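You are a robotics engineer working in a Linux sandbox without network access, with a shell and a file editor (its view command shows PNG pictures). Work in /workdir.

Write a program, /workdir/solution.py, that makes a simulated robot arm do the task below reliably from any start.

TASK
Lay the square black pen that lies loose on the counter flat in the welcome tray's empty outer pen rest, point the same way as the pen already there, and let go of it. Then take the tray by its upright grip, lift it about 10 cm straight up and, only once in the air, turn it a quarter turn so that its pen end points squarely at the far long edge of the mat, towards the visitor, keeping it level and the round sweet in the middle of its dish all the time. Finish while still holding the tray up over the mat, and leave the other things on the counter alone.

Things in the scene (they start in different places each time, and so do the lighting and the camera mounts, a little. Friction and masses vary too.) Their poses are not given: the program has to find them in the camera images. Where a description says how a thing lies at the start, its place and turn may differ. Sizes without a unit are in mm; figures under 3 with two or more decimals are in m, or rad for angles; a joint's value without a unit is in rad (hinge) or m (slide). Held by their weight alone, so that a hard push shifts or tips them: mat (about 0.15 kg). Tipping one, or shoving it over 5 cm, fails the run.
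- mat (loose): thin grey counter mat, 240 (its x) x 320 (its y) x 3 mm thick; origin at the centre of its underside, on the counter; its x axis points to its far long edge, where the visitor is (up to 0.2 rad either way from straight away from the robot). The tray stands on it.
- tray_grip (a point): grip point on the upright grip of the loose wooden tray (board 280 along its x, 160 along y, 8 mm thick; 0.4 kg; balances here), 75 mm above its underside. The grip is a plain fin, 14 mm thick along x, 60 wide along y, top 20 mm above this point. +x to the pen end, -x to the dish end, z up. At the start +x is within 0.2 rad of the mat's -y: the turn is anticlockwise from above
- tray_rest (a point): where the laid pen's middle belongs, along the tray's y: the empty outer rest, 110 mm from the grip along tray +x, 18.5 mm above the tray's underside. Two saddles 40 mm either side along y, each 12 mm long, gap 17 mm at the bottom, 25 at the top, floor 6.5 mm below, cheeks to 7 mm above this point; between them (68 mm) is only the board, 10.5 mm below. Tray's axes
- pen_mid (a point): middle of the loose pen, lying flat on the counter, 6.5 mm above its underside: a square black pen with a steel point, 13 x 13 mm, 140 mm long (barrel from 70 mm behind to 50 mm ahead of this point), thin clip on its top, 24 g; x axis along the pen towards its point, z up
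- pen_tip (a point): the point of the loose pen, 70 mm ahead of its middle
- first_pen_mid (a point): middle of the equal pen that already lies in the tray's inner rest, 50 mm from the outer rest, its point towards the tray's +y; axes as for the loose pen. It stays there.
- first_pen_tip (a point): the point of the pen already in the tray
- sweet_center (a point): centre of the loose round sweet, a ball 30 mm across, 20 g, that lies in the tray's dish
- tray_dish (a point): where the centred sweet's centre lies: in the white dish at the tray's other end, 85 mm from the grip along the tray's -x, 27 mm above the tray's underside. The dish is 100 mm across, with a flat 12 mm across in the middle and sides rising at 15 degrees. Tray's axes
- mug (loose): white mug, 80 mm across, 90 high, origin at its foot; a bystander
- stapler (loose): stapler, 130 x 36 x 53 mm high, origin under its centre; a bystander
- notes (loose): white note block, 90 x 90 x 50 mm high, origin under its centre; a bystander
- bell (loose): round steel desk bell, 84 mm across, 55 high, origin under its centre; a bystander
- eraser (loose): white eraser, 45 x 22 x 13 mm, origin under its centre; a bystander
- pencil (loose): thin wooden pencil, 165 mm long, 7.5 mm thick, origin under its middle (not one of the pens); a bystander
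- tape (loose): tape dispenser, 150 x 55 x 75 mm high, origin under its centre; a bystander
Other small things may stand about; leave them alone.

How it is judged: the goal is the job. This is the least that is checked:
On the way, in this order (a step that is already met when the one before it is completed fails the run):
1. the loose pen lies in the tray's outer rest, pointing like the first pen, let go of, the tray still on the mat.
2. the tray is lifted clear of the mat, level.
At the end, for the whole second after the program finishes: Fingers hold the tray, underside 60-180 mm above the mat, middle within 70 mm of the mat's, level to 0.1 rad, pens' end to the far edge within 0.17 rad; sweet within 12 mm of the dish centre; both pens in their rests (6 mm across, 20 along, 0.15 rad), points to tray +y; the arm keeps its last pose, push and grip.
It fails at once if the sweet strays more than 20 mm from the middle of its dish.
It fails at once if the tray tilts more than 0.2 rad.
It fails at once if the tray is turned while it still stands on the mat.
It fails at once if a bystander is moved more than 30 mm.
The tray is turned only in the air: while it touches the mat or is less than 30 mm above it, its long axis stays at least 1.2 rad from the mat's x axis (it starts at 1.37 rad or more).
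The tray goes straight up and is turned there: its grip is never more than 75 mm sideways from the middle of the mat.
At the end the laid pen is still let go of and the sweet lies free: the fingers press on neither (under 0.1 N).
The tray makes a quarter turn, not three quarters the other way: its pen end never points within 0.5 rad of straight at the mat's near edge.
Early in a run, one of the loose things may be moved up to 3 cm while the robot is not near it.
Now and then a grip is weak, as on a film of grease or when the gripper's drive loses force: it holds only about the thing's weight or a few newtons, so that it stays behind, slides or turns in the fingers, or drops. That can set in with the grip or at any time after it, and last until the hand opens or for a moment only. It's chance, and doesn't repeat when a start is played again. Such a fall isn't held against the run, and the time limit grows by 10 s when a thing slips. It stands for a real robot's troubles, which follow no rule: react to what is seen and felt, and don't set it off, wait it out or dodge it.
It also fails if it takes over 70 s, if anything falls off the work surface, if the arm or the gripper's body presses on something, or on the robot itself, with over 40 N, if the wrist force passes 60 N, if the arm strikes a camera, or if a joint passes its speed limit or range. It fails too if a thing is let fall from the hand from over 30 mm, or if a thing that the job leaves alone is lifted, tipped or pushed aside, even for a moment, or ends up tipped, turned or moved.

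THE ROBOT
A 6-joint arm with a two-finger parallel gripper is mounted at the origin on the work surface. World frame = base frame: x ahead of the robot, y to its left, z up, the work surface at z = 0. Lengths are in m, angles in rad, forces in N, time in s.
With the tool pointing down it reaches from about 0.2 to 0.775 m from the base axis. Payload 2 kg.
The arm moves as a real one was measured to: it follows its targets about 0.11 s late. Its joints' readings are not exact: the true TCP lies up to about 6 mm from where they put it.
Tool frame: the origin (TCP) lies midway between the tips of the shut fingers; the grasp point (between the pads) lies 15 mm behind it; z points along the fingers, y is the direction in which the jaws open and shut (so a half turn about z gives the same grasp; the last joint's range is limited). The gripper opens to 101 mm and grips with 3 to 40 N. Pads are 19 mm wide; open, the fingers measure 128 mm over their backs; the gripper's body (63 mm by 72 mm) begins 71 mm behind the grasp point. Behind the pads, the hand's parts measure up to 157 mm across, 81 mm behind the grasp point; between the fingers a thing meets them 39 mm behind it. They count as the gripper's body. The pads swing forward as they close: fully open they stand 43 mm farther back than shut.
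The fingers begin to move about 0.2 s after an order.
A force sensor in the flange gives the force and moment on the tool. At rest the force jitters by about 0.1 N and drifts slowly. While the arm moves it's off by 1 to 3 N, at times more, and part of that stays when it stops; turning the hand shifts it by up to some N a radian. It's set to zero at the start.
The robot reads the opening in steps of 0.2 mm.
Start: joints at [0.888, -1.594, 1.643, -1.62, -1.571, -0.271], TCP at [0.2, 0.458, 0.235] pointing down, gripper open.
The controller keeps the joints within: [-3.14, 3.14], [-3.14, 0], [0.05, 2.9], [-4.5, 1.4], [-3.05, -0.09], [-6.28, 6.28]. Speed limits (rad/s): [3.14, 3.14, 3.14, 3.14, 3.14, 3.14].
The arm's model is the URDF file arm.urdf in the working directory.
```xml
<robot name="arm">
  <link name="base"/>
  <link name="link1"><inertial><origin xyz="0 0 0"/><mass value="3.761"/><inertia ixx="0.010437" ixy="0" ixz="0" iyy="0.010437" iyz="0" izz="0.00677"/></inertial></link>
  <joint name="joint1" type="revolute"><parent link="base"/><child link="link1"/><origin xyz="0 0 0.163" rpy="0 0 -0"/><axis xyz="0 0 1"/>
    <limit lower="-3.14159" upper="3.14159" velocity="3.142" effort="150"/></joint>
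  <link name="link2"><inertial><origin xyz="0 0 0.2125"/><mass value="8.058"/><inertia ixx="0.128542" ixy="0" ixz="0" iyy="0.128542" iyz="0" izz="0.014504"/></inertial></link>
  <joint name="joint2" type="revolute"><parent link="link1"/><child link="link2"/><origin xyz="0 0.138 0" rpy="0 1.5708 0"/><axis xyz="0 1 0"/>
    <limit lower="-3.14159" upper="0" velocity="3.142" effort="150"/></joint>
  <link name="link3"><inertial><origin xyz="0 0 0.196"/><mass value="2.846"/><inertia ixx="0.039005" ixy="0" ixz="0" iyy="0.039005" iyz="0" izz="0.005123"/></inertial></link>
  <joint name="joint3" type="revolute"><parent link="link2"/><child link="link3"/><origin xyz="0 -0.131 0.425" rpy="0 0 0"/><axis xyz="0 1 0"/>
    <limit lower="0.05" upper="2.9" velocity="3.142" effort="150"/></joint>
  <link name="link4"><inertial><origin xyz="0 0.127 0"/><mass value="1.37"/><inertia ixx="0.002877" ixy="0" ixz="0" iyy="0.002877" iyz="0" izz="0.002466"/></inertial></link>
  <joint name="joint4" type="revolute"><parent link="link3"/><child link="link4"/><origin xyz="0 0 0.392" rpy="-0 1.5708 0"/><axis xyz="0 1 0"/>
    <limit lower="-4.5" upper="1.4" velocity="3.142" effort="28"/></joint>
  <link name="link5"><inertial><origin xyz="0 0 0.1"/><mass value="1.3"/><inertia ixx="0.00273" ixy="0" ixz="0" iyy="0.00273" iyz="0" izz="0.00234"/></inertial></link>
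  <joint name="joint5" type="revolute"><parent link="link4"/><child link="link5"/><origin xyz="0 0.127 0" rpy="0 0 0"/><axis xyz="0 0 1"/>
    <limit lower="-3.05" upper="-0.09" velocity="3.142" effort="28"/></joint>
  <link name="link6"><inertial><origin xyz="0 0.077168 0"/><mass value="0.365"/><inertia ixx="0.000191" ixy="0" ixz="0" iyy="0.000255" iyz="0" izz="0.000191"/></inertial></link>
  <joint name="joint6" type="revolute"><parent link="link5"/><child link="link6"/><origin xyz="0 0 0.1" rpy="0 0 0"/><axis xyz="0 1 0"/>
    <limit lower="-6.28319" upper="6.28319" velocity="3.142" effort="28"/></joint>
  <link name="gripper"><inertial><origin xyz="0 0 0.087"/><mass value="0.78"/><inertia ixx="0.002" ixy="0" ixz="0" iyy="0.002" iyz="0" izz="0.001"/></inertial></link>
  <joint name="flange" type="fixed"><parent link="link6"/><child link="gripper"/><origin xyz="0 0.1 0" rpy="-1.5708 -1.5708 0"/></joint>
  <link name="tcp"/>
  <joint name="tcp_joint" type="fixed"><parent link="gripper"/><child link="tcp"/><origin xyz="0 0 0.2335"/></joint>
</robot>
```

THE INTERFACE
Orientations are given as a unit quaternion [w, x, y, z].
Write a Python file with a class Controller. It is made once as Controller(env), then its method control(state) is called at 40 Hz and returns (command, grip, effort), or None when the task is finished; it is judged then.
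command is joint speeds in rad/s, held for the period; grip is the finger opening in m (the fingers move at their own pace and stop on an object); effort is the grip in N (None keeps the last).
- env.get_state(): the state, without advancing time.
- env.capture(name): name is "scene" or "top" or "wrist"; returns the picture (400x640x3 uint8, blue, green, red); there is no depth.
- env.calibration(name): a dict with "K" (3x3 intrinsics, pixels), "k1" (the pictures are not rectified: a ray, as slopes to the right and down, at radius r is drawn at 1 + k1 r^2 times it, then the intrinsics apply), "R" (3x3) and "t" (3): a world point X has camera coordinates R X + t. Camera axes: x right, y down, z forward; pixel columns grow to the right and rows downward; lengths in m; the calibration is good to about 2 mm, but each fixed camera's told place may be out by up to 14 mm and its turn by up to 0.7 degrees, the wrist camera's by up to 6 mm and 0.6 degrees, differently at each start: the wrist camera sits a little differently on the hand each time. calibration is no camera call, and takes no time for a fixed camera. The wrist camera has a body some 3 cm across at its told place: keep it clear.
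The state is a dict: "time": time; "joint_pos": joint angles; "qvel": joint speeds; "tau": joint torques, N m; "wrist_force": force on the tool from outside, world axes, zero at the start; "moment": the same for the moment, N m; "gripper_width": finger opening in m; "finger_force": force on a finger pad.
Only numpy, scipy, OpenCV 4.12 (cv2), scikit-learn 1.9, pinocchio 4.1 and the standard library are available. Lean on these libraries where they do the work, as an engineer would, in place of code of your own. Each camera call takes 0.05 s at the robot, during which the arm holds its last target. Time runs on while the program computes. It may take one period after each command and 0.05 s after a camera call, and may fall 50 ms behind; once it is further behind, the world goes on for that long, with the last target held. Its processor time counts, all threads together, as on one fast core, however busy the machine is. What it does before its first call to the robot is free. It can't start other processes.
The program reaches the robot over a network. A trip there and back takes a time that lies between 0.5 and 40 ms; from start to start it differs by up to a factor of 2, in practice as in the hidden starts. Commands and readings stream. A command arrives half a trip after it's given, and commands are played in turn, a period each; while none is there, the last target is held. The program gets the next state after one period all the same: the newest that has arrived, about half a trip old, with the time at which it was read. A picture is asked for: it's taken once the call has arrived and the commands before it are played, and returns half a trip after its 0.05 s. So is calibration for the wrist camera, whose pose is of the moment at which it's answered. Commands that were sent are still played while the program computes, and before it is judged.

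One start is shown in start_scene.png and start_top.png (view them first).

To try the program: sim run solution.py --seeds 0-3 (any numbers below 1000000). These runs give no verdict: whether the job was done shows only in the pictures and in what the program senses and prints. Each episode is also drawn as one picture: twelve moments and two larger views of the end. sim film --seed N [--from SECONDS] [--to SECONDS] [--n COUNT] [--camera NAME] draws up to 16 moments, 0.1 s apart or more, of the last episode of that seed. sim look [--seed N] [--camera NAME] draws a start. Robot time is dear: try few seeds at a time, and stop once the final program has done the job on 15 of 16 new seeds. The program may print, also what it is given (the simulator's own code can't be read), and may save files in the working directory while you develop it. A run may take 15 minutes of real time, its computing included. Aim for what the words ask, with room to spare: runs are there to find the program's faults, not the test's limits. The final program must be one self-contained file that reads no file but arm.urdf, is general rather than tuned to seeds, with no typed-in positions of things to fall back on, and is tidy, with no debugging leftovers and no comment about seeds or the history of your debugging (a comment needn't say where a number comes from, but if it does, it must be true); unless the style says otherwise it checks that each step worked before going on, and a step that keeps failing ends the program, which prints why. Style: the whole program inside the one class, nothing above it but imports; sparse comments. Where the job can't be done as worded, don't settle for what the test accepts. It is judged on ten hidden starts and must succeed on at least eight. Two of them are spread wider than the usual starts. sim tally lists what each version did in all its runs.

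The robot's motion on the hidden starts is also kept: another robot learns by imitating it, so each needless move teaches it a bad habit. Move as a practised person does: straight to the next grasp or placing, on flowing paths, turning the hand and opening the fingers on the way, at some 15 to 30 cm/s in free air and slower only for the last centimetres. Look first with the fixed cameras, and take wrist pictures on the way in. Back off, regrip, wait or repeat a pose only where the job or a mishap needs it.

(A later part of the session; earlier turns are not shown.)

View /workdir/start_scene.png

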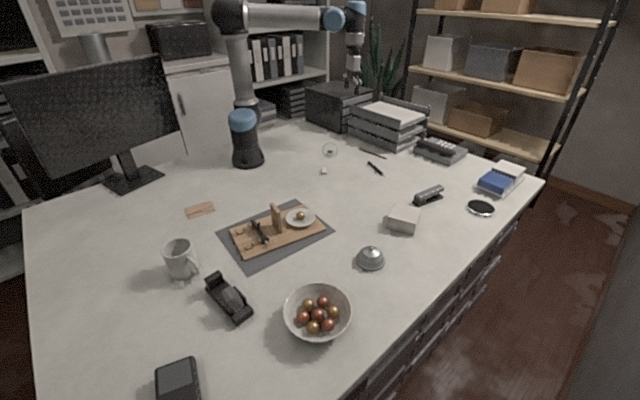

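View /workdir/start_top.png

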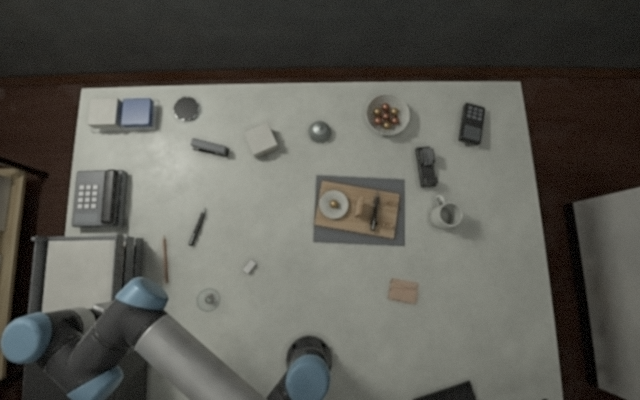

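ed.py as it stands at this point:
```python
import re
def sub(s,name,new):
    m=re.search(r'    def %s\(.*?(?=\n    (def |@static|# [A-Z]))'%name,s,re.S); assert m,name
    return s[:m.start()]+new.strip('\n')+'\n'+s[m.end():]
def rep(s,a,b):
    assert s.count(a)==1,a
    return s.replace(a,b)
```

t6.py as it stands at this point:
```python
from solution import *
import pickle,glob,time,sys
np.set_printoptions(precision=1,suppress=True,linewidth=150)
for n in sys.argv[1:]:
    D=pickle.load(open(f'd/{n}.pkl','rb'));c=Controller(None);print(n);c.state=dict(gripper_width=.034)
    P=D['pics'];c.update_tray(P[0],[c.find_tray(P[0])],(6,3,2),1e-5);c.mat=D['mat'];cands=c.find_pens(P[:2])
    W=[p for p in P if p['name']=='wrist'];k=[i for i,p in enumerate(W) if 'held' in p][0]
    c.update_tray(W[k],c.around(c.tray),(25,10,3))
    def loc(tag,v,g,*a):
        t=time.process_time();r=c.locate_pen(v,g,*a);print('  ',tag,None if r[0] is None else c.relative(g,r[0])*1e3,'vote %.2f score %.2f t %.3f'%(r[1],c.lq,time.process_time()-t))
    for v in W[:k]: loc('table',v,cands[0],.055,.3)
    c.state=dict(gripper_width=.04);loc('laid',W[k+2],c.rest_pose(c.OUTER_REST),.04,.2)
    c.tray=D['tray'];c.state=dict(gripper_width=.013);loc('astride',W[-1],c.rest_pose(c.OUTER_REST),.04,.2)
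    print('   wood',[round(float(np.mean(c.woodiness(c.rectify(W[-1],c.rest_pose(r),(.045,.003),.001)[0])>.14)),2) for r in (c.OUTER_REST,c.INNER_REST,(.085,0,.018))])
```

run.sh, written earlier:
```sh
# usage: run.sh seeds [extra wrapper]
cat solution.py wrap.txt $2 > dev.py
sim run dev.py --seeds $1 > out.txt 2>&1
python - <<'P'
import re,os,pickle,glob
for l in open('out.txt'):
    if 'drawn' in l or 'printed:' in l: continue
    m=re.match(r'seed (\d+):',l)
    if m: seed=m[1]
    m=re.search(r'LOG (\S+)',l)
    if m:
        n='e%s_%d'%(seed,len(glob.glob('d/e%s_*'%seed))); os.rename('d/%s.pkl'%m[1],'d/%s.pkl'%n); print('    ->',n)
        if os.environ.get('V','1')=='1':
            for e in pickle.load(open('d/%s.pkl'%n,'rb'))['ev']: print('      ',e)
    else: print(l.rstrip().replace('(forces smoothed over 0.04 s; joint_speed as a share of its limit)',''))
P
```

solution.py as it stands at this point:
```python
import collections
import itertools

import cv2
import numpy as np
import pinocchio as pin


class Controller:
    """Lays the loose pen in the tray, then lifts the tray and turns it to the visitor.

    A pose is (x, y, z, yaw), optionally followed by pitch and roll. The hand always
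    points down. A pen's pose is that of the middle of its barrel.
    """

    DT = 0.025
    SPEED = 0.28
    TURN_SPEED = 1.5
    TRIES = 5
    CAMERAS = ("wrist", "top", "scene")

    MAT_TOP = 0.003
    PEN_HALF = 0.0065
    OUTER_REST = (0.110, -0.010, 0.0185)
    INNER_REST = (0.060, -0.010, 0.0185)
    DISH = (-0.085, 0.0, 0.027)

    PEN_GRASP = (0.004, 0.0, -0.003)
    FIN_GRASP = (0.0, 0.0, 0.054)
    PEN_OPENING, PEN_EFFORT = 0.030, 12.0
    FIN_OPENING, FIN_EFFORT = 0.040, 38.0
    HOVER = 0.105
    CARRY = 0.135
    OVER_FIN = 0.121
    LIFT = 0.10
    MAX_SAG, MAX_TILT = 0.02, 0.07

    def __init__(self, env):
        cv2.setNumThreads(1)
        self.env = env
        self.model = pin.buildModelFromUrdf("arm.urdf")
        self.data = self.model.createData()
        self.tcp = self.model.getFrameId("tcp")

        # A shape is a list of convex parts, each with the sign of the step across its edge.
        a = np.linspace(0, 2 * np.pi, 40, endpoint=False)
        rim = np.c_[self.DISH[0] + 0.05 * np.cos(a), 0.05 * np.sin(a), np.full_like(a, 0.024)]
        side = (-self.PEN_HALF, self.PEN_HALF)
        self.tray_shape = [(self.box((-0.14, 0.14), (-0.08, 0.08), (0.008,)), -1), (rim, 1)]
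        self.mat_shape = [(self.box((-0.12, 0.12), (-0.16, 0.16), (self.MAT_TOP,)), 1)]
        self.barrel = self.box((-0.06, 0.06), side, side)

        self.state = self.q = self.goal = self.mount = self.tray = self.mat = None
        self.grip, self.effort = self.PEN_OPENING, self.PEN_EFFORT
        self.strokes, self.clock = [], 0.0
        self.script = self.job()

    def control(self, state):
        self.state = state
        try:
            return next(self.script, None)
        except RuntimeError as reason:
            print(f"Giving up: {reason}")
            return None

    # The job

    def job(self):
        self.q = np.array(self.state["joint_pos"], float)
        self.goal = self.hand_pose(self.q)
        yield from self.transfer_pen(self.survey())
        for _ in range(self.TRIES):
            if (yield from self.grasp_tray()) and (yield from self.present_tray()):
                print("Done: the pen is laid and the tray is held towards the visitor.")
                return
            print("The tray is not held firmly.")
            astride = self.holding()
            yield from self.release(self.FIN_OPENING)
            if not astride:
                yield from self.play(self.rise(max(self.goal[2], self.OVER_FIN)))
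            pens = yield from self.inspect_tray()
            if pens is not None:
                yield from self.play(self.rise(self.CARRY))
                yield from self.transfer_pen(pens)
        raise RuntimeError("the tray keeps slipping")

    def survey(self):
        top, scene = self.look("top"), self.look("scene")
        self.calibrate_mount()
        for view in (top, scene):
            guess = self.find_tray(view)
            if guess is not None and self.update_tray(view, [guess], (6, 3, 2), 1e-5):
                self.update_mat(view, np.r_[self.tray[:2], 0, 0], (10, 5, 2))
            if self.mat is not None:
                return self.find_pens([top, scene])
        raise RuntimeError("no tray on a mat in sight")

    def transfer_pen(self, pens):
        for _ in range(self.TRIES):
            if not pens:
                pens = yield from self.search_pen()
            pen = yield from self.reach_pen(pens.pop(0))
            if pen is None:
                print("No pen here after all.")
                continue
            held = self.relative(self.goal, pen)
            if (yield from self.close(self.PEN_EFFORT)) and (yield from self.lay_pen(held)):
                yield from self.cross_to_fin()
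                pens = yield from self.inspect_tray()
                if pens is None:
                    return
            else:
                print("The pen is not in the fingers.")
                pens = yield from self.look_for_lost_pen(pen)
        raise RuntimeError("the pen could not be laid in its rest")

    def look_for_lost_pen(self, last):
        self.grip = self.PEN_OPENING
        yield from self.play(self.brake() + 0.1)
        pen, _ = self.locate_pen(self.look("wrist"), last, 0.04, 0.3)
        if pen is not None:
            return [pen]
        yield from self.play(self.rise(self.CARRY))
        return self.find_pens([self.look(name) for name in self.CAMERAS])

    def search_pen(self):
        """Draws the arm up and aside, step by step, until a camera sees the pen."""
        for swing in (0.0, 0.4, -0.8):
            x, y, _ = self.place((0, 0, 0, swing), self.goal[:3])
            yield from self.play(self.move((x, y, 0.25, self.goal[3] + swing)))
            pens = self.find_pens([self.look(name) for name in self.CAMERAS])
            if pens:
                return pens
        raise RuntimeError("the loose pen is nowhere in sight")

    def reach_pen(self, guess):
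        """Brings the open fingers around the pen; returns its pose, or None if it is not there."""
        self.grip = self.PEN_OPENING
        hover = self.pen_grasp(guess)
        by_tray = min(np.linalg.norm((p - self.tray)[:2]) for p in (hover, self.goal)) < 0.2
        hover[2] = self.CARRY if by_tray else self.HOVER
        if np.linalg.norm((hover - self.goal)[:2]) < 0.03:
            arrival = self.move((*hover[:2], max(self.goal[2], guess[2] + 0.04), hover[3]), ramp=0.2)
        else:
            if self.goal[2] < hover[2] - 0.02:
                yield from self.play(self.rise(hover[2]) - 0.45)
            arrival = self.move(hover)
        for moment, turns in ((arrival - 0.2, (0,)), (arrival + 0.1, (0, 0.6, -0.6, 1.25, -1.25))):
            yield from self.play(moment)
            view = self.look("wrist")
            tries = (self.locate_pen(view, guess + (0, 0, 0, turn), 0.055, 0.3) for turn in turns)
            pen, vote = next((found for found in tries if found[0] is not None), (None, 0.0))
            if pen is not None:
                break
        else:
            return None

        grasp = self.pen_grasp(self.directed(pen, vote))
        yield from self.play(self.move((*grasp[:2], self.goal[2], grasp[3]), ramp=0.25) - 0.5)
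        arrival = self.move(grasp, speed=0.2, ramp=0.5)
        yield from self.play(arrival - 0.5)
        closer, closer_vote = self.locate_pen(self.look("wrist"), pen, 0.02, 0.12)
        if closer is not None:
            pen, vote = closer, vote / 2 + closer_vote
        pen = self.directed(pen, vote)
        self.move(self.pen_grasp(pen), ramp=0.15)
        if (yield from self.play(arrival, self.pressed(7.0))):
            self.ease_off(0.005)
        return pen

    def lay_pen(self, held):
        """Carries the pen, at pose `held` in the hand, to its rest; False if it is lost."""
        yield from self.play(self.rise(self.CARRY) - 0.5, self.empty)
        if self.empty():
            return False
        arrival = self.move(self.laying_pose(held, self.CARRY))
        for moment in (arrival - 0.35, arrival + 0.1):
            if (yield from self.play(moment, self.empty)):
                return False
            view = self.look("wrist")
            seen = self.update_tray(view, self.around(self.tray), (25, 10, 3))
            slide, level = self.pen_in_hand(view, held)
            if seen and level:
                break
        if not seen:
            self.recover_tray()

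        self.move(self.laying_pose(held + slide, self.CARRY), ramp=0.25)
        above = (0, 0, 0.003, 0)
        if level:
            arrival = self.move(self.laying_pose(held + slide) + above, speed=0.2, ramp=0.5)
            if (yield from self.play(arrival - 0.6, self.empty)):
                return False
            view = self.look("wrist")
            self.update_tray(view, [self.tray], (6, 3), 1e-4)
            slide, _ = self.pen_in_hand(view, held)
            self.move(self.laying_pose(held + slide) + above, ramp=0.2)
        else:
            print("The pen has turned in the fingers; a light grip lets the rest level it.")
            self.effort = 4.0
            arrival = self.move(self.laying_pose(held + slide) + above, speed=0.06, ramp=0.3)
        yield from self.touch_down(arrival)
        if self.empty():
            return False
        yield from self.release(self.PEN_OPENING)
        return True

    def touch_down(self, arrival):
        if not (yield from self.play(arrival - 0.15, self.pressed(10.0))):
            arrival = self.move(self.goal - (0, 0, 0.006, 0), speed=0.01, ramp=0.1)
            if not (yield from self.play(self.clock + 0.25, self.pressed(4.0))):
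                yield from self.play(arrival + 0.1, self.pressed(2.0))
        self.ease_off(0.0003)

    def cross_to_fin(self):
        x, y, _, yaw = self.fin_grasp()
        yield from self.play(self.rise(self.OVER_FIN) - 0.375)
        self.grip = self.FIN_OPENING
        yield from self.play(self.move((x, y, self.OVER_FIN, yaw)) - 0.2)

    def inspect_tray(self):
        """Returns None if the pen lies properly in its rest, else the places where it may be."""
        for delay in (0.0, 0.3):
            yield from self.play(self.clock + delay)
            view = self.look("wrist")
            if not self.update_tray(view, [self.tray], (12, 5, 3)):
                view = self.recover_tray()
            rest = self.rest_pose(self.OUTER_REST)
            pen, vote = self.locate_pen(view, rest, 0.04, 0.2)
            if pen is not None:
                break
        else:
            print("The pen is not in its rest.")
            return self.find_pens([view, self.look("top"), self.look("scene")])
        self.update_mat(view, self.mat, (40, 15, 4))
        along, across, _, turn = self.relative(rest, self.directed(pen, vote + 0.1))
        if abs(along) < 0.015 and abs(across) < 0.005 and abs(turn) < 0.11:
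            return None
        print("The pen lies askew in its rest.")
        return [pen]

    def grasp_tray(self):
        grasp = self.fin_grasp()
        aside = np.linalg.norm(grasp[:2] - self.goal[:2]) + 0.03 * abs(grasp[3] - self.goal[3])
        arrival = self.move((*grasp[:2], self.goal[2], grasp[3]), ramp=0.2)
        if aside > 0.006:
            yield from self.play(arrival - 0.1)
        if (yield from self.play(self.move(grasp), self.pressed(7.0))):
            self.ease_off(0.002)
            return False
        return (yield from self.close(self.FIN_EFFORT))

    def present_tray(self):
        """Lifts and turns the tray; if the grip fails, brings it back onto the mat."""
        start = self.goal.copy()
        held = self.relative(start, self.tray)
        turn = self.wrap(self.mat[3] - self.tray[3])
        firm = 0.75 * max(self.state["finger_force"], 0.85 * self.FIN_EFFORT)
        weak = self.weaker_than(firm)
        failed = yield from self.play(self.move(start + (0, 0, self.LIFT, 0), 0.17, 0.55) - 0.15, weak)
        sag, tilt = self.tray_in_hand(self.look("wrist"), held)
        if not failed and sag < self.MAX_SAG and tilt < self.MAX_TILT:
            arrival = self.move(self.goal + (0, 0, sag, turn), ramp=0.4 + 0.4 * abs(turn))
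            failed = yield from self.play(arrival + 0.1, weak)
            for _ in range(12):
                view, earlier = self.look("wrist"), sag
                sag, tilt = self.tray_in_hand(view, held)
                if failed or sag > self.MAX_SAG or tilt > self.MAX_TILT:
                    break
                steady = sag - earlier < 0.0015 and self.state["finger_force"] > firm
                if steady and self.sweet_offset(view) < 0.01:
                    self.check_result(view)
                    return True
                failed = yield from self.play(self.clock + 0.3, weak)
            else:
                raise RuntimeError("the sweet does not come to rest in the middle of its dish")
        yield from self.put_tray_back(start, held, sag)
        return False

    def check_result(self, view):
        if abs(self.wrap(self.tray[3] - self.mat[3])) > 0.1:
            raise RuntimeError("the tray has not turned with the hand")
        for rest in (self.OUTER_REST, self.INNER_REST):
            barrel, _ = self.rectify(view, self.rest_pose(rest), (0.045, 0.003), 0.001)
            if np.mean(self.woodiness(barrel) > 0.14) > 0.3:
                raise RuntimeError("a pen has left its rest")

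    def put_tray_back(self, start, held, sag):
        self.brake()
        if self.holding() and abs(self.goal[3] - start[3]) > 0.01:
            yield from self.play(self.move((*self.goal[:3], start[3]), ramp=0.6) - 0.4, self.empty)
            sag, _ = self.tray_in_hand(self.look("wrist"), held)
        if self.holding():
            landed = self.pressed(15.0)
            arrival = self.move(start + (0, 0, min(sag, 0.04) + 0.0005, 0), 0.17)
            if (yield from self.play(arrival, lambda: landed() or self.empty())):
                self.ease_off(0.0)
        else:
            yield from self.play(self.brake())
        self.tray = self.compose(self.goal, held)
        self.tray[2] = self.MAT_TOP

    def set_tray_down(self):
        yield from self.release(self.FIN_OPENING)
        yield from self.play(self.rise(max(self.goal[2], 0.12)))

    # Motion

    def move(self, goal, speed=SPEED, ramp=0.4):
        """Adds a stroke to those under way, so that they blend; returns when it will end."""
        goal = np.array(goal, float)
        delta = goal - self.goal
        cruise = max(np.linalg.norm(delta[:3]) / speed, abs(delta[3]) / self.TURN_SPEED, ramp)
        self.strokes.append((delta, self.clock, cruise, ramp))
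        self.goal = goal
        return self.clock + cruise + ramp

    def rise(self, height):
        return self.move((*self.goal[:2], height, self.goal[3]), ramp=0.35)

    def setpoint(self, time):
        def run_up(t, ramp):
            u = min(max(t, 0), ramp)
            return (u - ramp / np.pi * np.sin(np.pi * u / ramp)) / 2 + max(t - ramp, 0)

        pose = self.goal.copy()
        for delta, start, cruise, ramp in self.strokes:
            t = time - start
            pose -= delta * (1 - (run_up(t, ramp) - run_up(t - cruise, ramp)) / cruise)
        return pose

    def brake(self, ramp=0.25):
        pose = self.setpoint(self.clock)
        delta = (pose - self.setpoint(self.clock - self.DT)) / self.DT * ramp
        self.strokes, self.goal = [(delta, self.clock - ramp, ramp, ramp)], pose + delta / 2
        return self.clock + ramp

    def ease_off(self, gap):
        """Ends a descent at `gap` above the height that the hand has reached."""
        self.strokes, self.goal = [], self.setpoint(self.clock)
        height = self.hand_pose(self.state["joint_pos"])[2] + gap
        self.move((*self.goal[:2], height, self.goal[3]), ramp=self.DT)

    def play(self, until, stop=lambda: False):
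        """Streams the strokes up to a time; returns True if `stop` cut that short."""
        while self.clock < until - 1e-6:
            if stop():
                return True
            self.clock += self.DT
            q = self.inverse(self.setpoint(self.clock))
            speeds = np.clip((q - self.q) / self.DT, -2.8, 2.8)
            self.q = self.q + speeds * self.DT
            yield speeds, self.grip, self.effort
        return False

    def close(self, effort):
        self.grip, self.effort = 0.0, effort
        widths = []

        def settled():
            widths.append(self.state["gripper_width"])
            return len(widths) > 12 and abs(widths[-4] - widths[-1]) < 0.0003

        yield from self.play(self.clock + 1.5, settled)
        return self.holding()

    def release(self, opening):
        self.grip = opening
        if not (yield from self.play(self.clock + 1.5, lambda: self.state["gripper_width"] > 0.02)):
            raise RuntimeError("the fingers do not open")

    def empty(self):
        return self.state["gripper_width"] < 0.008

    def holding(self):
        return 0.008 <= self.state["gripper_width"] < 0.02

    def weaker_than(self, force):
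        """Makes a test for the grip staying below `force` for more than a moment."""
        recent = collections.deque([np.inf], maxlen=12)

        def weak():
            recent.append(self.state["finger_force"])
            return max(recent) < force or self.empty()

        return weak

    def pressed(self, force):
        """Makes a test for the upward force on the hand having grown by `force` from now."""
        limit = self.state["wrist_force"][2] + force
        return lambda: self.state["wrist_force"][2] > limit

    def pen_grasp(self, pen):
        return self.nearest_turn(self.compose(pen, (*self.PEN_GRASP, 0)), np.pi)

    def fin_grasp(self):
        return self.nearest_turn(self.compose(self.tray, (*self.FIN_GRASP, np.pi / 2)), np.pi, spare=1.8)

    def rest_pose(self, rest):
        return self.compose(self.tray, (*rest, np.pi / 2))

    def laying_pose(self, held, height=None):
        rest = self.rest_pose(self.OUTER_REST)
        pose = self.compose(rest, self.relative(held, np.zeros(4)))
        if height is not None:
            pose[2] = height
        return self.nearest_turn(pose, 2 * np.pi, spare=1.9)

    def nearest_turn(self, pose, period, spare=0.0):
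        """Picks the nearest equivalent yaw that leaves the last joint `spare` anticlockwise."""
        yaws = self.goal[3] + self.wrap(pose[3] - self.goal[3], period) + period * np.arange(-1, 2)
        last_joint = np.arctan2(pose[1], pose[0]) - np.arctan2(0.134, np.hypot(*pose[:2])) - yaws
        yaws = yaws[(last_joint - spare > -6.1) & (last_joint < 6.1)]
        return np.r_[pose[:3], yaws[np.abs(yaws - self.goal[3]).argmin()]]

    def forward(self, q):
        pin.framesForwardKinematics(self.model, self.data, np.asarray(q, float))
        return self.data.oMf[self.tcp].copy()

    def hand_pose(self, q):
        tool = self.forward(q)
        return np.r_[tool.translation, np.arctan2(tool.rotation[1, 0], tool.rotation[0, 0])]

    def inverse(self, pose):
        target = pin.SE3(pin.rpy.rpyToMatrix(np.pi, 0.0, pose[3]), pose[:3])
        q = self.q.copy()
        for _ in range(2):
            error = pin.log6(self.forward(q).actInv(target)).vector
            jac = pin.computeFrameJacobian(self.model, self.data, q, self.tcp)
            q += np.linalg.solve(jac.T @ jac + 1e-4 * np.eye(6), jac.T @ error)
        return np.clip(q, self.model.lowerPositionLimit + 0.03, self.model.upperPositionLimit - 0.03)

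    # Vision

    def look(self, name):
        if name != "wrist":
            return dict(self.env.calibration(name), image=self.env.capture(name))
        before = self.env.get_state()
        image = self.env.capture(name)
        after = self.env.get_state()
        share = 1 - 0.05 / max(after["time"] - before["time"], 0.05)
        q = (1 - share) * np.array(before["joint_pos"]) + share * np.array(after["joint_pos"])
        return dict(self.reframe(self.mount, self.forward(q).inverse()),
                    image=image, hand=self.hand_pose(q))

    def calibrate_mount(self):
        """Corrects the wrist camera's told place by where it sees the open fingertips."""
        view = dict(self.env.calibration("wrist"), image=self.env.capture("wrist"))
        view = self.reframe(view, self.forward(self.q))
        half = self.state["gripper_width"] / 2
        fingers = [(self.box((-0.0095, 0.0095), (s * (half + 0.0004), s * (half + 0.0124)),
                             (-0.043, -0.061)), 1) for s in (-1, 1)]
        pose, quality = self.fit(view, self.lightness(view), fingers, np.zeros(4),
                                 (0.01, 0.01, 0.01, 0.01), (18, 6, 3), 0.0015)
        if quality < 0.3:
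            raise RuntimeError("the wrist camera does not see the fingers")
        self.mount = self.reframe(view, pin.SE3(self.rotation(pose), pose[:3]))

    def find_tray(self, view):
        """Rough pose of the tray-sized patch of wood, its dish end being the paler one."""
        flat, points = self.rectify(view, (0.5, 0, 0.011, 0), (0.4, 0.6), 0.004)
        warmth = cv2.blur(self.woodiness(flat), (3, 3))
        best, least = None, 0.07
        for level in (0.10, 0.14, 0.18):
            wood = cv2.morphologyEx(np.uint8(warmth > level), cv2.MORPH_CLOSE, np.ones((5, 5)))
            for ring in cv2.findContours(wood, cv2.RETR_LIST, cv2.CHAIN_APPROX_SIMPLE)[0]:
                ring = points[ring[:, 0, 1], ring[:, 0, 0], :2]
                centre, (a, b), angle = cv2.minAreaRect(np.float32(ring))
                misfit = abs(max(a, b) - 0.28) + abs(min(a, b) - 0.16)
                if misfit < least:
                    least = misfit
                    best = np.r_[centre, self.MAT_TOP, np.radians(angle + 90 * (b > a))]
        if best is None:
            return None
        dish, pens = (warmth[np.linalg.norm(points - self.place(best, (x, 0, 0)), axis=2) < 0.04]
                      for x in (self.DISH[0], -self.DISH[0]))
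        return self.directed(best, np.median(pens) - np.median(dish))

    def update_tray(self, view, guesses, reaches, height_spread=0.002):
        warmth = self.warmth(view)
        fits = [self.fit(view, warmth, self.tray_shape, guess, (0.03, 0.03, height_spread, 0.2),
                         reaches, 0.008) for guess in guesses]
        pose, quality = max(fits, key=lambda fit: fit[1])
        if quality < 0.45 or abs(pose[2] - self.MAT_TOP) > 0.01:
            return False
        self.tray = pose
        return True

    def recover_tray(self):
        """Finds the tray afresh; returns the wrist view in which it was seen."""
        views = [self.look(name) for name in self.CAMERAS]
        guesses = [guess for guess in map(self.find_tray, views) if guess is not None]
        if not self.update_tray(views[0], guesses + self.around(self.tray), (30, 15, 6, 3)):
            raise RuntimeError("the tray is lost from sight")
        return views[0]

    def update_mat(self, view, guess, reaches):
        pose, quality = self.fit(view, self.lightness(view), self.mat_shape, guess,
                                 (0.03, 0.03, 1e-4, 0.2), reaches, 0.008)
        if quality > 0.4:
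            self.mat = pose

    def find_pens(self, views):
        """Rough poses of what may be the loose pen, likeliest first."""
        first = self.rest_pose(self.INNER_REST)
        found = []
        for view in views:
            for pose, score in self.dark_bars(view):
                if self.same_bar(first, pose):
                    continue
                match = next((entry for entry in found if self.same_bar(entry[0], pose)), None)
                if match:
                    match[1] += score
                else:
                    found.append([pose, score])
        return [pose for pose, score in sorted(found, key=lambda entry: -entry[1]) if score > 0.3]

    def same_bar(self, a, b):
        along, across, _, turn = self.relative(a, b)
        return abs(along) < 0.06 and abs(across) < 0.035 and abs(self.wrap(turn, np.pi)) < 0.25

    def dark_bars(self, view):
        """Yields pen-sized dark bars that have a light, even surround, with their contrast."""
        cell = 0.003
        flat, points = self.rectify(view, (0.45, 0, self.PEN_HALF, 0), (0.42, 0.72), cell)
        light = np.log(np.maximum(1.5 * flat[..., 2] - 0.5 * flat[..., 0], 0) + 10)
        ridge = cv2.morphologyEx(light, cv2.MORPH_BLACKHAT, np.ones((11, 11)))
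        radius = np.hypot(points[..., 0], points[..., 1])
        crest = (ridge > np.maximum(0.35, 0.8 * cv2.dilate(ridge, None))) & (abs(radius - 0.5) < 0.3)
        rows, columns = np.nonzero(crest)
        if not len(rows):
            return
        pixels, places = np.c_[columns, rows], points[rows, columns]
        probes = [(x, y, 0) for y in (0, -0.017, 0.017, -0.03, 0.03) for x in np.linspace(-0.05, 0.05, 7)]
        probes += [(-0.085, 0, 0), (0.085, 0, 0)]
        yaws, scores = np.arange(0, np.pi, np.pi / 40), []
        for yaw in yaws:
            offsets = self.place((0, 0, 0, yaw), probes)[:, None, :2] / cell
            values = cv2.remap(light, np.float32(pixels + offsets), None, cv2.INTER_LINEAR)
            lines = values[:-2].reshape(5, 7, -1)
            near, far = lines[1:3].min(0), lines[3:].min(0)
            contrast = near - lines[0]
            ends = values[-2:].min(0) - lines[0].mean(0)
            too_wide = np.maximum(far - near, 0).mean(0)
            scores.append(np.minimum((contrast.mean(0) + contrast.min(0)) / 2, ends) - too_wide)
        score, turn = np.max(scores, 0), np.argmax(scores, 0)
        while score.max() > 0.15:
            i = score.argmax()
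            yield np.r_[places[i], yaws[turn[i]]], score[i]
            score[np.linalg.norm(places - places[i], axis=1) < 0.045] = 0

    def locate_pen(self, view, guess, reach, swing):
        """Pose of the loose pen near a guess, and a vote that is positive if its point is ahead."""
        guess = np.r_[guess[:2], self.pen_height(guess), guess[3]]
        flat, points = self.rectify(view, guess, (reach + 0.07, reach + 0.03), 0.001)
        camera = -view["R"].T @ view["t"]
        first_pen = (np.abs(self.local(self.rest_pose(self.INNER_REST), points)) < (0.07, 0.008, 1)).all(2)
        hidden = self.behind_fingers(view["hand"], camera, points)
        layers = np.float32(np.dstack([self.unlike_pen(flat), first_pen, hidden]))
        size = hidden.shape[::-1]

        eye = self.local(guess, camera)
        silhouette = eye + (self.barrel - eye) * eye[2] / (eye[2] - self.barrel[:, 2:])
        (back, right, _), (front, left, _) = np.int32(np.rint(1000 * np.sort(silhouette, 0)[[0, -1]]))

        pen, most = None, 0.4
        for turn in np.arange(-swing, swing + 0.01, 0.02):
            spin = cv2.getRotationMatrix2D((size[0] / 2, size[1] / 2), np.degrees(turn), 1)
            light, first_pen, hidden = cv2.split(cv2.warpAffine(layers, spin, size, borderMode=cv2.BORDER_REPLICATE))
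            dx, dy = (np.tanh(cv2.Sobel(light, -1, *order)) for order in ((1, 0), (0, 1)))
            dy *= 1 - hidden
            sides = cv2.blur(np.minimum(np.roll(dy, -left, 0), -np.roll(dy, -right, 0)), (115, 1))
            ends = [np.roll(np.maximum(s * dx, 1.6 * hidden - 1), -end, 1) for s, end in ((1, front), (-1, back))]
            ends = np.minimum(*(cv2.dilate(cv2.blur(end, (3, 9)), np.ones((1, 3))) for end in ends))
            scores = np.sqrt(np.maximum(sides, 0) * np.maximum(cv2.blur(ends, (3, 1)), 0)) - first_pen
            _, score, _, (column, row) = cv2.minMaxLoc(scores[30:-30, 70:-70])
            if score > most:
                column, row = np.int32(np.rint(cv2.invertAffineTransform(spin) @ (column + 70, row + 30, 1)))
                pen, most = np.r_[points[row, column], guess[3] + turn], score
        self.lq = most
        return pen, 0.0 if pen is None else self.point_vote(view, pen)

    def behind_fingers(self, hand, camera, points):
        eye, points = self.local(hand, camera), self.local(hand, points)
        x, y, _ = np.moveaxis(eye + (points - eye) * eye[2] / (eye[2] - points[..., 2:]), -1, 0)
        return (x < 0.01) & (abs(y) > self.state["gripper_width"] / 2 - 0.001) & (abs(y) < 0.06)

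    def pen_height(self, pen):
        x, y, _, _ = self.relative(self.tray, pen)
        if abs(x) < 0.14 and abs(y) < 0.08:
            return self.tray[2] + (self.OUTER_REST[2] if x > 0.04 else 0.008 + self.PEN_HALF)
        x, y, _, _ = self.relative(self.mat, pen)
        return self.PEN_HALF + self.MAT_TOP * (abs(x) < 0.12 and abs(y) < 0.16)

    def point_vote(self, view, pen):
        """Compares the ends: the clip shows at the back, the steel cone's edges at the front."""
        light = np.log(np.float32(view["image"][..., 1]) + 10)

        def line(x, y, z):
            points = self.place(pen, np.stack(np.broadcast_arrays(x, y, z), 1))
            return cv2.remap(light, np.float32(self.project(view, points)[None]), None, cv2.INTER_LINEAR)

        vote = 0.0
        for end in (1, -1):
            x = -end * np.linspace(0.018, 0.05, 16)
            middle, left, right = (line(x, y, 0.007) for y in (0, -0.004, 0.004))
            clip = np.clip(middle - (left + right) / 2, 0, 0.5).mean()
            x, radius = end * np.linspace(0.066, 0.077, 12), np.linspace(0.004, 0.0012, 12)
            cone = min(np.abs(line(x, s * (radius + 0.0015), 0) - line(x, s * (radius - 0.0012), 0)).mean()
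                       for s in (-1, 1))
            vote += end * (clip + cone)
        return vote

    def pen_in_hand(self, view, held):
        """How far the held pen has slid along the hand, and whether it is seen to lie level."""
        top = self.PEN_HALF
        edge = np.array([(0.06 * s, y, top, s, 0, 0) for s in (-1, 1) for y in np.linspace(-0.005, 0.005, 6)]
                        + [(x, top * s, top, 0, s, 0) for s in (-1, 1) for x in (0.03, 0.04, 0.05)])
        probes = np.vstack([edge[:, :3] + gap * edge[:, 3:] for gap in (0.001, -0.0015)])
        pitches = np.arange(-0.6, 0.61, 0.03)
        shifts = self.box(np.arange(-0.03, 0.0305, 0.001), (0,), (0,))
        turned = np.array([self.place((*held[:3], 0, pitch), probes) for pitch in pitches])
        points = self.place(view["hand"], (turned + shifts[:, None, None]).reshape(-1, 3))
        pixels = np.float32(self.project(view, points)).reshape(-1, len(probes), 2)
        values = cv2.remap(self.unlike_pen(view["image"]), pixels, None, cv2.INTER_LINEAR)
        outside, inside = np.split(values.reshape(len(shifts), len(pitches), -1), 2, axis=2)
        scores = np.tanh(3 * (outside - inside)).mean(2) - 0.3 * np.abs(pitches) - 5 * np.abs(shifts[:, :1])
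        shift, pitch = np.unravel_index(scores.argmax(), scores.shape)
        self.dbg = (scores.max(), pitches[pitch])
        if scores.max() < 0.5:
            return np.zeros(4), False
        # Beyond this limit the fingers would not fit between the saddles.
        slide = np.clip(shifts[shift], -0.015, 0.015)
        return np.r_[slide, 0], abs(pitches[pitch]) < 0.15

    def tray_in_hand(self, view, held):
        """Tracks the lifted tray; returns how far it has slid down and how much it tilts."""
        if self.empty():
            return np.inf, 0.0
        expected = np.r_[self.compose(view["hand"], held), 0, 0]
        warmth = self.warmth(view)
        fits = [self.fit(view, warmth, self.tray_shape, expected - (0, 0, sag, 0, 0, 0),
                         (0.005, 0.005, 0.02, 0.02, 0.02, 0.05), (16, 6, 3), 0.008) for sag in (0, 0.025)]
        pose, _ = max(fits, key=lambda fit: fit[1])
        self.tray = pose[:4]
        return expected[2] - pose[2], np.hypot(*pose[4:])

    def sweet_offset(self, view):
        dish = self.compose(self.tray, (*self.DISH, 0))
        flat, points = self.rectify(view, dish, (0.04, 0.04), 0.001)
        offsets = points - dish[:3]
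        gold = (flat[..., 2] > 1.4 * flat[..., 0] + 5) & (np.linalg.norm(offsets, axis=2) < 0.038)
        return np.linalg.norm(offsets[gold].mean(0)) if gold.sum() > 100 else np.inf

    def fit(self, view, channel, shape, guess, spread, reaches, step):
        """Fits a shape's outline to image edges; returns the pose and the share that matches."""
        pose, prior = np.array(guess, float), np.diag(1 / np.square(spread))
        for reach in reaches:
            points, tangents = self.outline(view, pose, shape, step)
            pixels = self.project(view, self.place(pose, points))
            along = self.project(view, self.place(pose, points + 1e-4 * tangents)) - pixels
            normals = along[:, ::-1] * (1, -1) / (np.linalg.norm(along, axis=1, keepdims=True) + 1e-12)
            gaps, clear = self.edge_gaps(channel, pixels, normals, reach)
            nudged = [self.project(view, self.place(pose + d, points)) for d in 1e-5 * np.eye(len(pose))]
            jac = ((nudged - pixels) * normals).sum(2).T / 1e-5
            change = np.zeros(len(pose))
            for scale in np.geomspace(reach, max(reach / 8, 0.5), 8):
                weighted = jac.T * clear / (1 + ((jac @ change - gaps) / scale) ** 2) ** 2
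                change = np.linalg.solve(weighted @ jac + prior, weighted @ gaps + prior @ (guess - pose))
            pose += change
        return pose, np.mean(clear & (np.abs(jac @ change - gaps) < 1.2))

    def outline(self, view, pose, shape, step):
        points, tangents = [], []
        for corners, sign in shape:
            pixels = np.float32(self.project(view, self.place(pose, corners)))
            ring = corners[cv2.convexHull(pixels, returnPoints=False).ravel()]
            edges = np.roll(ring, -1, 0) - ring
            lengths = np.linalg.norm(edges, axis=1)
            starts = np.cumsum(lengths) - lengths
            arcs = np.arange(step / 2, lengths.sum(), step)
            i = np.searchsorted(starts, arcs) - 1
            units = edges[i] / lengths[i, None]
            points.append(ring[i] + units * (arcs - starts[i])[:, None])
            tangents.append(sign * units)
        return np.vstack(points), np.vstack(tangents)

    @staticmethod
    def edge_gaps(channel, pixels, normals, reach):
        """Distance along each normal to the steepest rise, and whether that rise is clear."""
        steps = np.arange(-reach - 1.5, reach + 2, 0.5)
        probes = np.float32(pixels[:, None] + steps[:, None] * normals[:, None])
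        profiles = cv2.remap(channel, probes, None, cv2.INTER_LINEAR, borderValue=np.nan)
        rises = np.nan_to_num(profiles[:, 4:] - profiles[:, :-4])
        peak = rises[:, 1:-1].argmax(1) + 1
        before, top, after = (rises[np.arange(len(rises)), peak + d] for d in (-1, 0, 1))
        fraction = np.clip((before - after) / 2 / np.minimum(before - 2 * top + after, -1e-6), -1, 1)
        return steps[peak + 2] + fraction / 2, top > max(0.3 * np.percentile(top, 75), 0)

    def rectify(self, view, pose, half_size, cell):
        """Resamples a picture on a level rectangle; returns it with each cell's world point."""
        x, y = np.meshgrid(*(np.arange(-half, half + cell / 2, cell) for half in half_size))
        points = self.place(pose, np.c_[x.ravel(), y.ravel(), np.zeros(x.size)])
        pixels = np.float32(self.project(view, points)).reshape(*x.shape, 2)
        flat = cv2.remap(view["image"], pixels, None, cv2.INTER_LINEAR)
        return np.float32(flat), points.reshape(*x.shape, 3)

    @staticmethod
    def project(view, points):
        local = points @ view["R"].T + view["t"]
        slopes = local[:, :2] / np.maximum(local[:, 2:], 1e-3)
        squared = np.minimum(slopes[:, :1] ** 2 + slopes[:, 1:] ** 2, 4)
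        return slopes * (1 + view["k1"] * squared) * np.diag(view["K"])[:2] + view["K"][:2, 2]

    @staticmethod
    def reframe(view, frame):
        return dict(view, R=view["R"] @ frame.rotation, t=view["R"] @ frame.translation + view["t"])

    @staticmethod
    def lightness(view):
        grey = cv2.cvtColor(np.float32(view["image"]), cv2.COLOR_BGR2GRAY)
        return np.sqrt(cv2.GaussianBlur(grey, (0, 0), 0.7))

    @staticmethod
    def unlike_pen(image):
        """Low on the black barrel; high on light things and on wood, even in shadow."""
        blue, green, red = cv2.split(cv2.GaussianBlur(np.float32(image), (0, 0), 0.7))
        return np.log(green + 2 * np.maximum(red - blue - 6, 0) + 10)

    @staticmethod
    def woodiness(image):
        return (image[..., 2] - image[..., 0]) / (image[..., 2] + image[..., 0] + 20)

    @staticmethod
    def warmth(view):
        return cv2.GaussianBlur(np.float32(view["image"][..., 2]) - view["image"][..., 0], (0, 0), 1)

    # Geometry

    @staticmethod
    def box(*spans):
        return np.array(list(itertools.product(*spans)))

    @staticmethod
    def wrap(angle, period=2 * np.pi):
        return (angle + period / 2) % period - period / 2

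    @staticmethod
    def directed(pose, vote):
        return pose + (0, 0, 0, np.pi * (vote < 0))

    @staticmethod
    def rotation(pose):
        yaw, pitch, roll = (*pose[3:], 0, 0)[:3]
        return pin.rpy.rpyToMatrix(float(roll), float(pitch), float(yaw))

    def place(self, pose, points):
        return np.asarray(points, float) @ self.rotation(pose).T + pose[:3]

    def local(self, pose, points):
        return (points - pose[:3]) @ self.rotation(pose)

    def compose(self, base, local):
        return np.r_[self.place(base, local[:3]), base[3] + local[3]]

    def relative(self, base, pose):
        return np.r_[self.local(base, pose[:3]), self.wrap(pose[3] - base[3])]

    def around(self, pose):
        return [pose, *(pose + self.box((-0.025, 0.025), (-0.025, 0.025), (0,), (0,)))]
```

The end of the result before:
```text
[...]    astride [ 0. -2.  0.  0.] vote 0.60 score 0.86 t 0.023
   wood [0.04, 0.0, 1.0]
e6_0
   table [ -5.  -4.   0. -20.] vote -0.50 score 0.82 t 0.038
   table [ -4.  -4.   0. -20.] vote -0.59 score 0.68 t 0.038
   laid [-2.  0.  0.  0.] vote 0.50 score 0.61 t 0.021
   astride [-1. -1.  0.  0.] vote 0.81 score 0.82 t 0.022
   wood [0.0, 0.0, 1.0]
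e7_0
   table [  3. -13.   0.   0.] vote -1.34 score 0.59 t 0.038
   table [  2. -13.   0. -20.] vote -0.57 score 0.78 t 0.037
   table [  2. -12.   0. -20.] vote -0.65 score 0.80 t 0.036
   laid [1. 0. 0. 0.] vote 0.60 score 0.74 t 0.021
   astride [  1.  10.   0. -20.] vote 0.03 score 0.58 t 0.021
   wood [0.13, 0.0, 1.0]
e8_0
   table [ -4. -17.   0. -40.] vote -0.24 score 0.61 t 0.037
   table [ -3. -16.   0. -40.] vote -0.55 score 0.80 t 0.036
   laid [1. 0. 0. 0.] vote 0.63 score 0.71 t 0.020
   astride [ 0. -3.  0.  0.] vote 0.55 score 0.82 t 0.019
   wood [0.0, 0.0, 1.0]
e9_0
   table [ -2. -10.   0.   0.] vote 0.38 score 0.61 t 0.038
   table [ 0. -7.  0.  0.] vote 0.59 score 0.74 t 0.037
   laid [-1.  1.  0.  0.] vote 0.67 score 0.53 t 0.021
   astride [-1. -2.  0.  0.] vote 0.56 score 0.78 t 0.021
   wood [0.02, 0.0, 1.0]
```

```bash
cd /workdir; python - <<'E'
from ed import *
s=open('solution.py').read()
s=sub(s,'point_vote','''
    def point_vote(self, view, pen):
        """Compares the ends: the clip shows at the back, the steel cone's edges at the front."""
        light = np.log(np.float32(view["image"][..., 1]) + 10)
        shifts = np.linspace(-0.002, 0.002, 9)[:, None]

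        def lines(x, y, z):
            points = self.place(pen, np.dstack(np.broadcast_arrays(x, y + shifts, z)))
            pixels = np.float32(self.project(view, points.reshape(-1, 3))).reshape(len(shifts), -1, 2)
            values = cv2.remap(light, pixels, None, cv2.INTER_LINEAR)
            return np.where(self.behind_fingers(view, points), np.nan, values)

        def strength(*steps):
            return np.min([np.clip(np.nan_to_num(step), 0, 0.5).mean(1) for step in steps], 0).max()

        vote = 0.0
        for end in (1, -1):
            x = -end * np.linspace(0.018, 0.05, 16)
            clip = strength(*(lines(x, 0, 0.007) - lines(x, y, 0.007) for y in (-0.004, 0.004)))
            x, radius = end * np.linspace(0.066, 0.077, 12), np.linspace(0.004, 0.0012, 12)
            cone = strength(*(abs(lines(x, s * (radius + 0.0015), 0) - lines(x, s * (radius - 0.0012), 0))
                              for s in (-1, 1)))
            vote += end * (clip + cone)
        return vote
''')
s=rep(s,'''        camera = -view["R"].T @ view["t"]\n''','')
s=rep(s,'self.behind_fingers(view["hand"], camera, points)','self.behind_fingers(view, points)')
s=rep(s,'self.local(guess, camera)','self.local(guess, self.eye(view))')
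s=rep(s,'''    def behind_fingers(self, hand, camera, points):
        eye, points = self.local(hand, camera), self.local(hand, points)''','''    def behind_fingers(self, view, points):
        eye, points = self.local(view["hand"], self.eye(view)), self.local(view["hand"], points)''')
s=rep(s,'''    @staticmethod
    def reframe(''','''    @staticmethod
    def eye(view):
        return -view["R"].T @ view["t"]

    @staticmethod
    def reframe(''')
s=rep(s,"np.arange(-swing, swing + 0.01, 0.02)","np.linspace(-swing, swing, 21)")
s=rep(s,"vote + 0.1","vote + 0.2")
s=rep(s,'''            if not astride:
                yield from self.play(self.rise(max(self.goal[2], self.OVER_FIN)))
''','''            if astride and self.update_tray(self.look("wrist"), [self.tray], (20, 6, 3)):
                continue
            yield from self.play(self.rise(max(self.goal[2], self.OVER_FIN)))
''')
open('solution.py','w').write(s)
E
OMP_NUM_THREADS=1 python t6.py e0_0 e1_0 e2_1 e3_1 e4_0 e5_0 e6_0 e7_0 e8_0 e9_0 | grep -E 'table|laid' | sed 's/\[.*\]//' | paste - - - 
cat > mk.py <<'E'
import sys
phase,t0,dur,grip,eff=sys.argv[1:]
print(f'''
_D=Controller
class Controller(_D):
    t0=None
    def {phase}(s,*a):
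        if s.t0 is None: s.t0=s.clock
        return (yield from super().{phase}(*a))
    def control(s,st):
        r=super().control(st)
        if s.t0 is not None and s.grip>0: s.t0=-99
        if r is not None and s.t0 is not None and 0<s.clock-s.t0-{t0}<{dur}: r=(r[0],{grip},{eff})
        return r
''')
E
python mk.py lay_pen 0.9 1 0.02 12 > x.txt; bash run.sh 10-10 x.txt | cut -c1-150
python mk.py lay_pen 1.95 1 0.02 12 > x.txt; bash run.sh 11-11 x.txt | cut -c1-150
python mk.py present_tray 1.6 9 0 3 > x.txt; bash run.sh 12-12 x.txt | cut -c1-150
python mk.py present_tray 1.6 9 0 10 > x.txt; bash run.sh 13-13 x.txt | cut -c1-150
```

```text
   table  vote -0.72 score 0.75 t 0.033	   table  vote -0.74 score 0.65 t 0.031	   laid  vote 0.37 score 0.61 t 0.023
   table  vote -0.48 score 0.52 t 0.031	   table  vote -0.59 score 0.44 t 0.030	   table  vote -0.60 score 0.58 t 0.031
   laid  vote 0.45 score 0.73 t 0.024	   table  vote -0.67 score 0.74 t 0.031	   table  vote -0.57 score 0.65 t 0.029
   laid  vote 0.47 score 0.72 t 0.023	   table  vote -0.84 score 0.66 t 0.034	   table  vote -0.87 score 0.59 t 0.033
   laid  vote 0.50 score 0.68 t 0.025	   table  vote -0.46 score 0.61 t 0.030	   table  vote -0.64 score 0.75 t 0.029
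   table  vote -0.63 score 0.72 t 0.029	   laid  vote 0.47 score 0.57 t 0.021	   table  vote -0.63 score 0.82 t 0.031
   table  vote -0.57 score 0.76 t 0.032	   laid  vote 0.46 score 0.72 t 0.025	   table  vote -0.59 score 0.81 t 0.028
   table  vote -0.62 score 0.66 t 0.028	   laid  vote 0.35 score 0.61 t 0.021	   table  vote -0.48 score 0.59 t 0.030
   table  vote -0.60 score 0.77 t 0.028	   table  vote -0.65 score 0.78 t 0.028	   laid  vote 0.43 score 0.74 t 0.022
   table  vote -0.49 score 0.61 t 0.029	   table  vote -0.62 score 0.81 t 0.029	   laid  vote 0.45 score 0.71 t 0.023
   table  vote 0.15 score 0.61 t 0.029	   table  vote 0.66 score 0.74 t 0.030	   laid  vote 0.38 score 0.53 t 0.022
seed 10: ran (19.56 s, 0.14 s of it while the program computed)
  peaks : {'wrist_N': 7.26, 'joint_speed': 0.46}
    The pen is not in the fingers.
    Done: the pen is laid and the tray is held towards the visitor.
    -> e10_0
       0.00 tray True [ 551.4 -184.4    3.  4700.2] q 0.94
       0.00 mat [ 552.6 -178.7   -0.  -146.3] q 1.00
       0.00 cands [513.  333.    6.5 314.2] [ 576.  -333.     6.5 2984.5]
       1.73 pen [518.7 334.9   6.5 314.2] vote 0.78 q 0.70
       2.32 pen [516.5 335.2   6.5 326.2] vote 0.79 q 0.64
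       4.42 FORCE DROP 0.0
       4.44 FORCE DROP 0.0
       5.84 pen None vote 0.00 q 0.40
       6.59 cands [564.   27.    6.5 235.6] [ 573.  -342.     6.5 2984.5] [ 345.    18.     6.5 2356.2]
       7.75 pen [558.   30.7   6.5 205.6] vote 0.78 q 0.67
       8.47 pen [558.   30.7   6.5 205.6] vote 0.78 q 0.76
       11.00 tray True [ 556.7 -190.9    3.6 4703.2] q 0.85
       11.00 held [-4. -0.  3.  0.] [2. 0. 0. 0.] True [0.92, 0.03]
       11.53 tray True [ 556.7 -191.     3.6 4703.5] q 0.67
       11.53 held [-4. -0.  3.  0.] [2. 0. 0. 0.] True [0.94, 0.0]
       13.72 tray True [ 556.9 -189.1    3.7 4703.7] q 0.85
       13.72 pen [ 544.  -300.    22.2 6274.5] vote 0.31 q 0.59
       13.72 mat [ 558.1 -182.     0.  -146.1] q 0.65
       16.11 inhand [0.7 6. ] [  556.7  -188.9    96.1 -1580.2] q 0.72
       18.21 inhand [0.6 6.9] [ 556.5 -188.9  103.2 -149.4] q 0.78
       18.21 sweet 5.7
1 run
seed 11: stopped at 17.52 s: the arm or the gripper's body pressed on something with over 40 N (gripper body on letter_trays_c8) (17.52 s, 0.46 s of i
  peaks : {'wrist_N': 46.9, 'joint_speed': 0.44}
    The pen has turned in the fingers; a light grip lets the rest level it.
    The pen is not in the fingers.
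    No pen here after all.
    No pen here after all.
    No pen here after all.
1 run
seed 12: ran (20.05 s, 0.07 s of it while the program computed)
  peaks : {'wrist_N': 7.7, 'joint_speed': 0.47}
    The tray is not held firmly.
    Done: the pen is laid and the tray is held towards the visitor.
    -> e12_0
       0.00 tray True [ 620.6 -133.4    3.  4424.2] q 0.89
       0.00 mat [ 624.1 -128.5   -0.  -136.2] q 1.00
       0.00 cands [ 483.   372.     6.5 1649.3] [ 564.  -273.     6.5 2906. ] [ 708.   372.     6.5 1413.7] [ 417.   471.     6.5 2827.4]
       1.57 pen [ 484.5  366.1    6.5 1679.3] vote 0.47 q 0.65
       2.14 pen [ 484.4  367.1    6.5 1679.3] vote 0.85 q 0.65
       5.72 tray True [ 624.4 -145.7    3.6 4424.6] q 0.69
       5.72 held [-4. -0.  3.  0.] [2. 0. 0. 0.] True [0.85, 0.03]
       6.24 tray True [ 624.3 -145.8    3.6 4425.3] q 0.64
       6.24 held [-4. -0.  3.  0.] [2. 0. 0. 0.] True [0.97, 0.03]
       8.47 tray True [ 624.6 -145.3    3.8 4425. ] q 0.81
       8.47 pen [ 582.9 -247.7   22.3 5955.8] vote 0.48 q 0.49
       8.47 mat [ 628.2 -140.8    0.  -138.5] q 0.57
       10.85 inhand [0.4 7.4] [  624.5  -145.3    96.4 -1861.1] q 0.79
       11.50 FORCE DROP 0.2
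       11.53 FORCE DROP 2.2
       11.78 inhand [ 2.3 11.2] [  624.1  -144.8   101.  -1484.1] q 0.80
       12.62 inhand [ 2.3 11.4] [  624.3  -144.9   101.1 -1630.2] q 0.78
       13.93 tray True [  624.   -145.      3.8 -1861.8] q 0.77
       16.30 inhand [0.4 7.8] [  624.1  -145.1    96.4 -1864.1] q 0.79
       18.70 inhand [0.4 7.9] [ 623.4 -144.9  103.3 -139.8] q 0.76
       18.70 sweet 5.5
1 run
seed 13: ran (19.72 s, 0.06 s of it while the program computed)
  peaks : {'wrist_N': 9.43, 'joint_speed': 0.5}
    The tray is not held firmly.
    Done: the pen is laid and the tray is held towards the visitor.
    -> e13_0
       0.00 tray True [ 580.3  -44.7    3.  4420.7] q 0.89
       0.00 mat [588.4 -53.5   0.  -97.5] q 0.98
       0.00 cands [ 495.   360.     6.5 2513.3]
       1.61 pen [ 477.3  327.1    6.5 2513.3] vote -0.59 q 0.59
       2.18 pen [ 478.1  326.5    6.5 2501.3] vote -0.64 q 0.78
       5.26 tray True [ 568.9  -55.     3.9 4419.7] q 0.79
       5.26 held [    4.      0.      3.  -3141.6] [1. 0. 0. 0.] True [0.95, 0.03]
       5.78 tray True [ 568.3  -55.4    3.9 4420.7] q 0.65
       5.78 held [    4.      0.      3.  -3141.6] [1. 0. 0. 0.] True [0.96, 0.03]
       8.07 tray True [ 569.   -55.1    3.9 4420.5] q 0.85
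       8.07 pen [ 527.8 -157.6   22.4 5991.3] vote 0.47 q 0.69
       8.07 mat [576.5 -65.6   0.  -94.4] q 0.47
       10.44 inhand [0.6 3.1] [ 569.4  -55.    96.3 4422.2] q 0.80
       11.09 FORCE DROP 11.1
       11.12 FORCE DROP 11.1
       11.37 inhand [0.4 1.8] [  569.2   -54.7   103.2 -1492.5] q 0.79
       12.22 inhand [0.3 0.6] [ 569.2  -54.7  103.3 4649.6] q 0.81
       13.54 tray True [ 568.9  -54.8    4.1 4422.9] q 0.81
       15.92 inhand [0.8 4.5] [ 569.   -54.5   96.3 4424.8] q 0.80
       18.37 inhand [0.8 5.1] [568.2 -54.5 103.6 -94.1] q 0.81
       18.37 sweet 2.9
1 run
```

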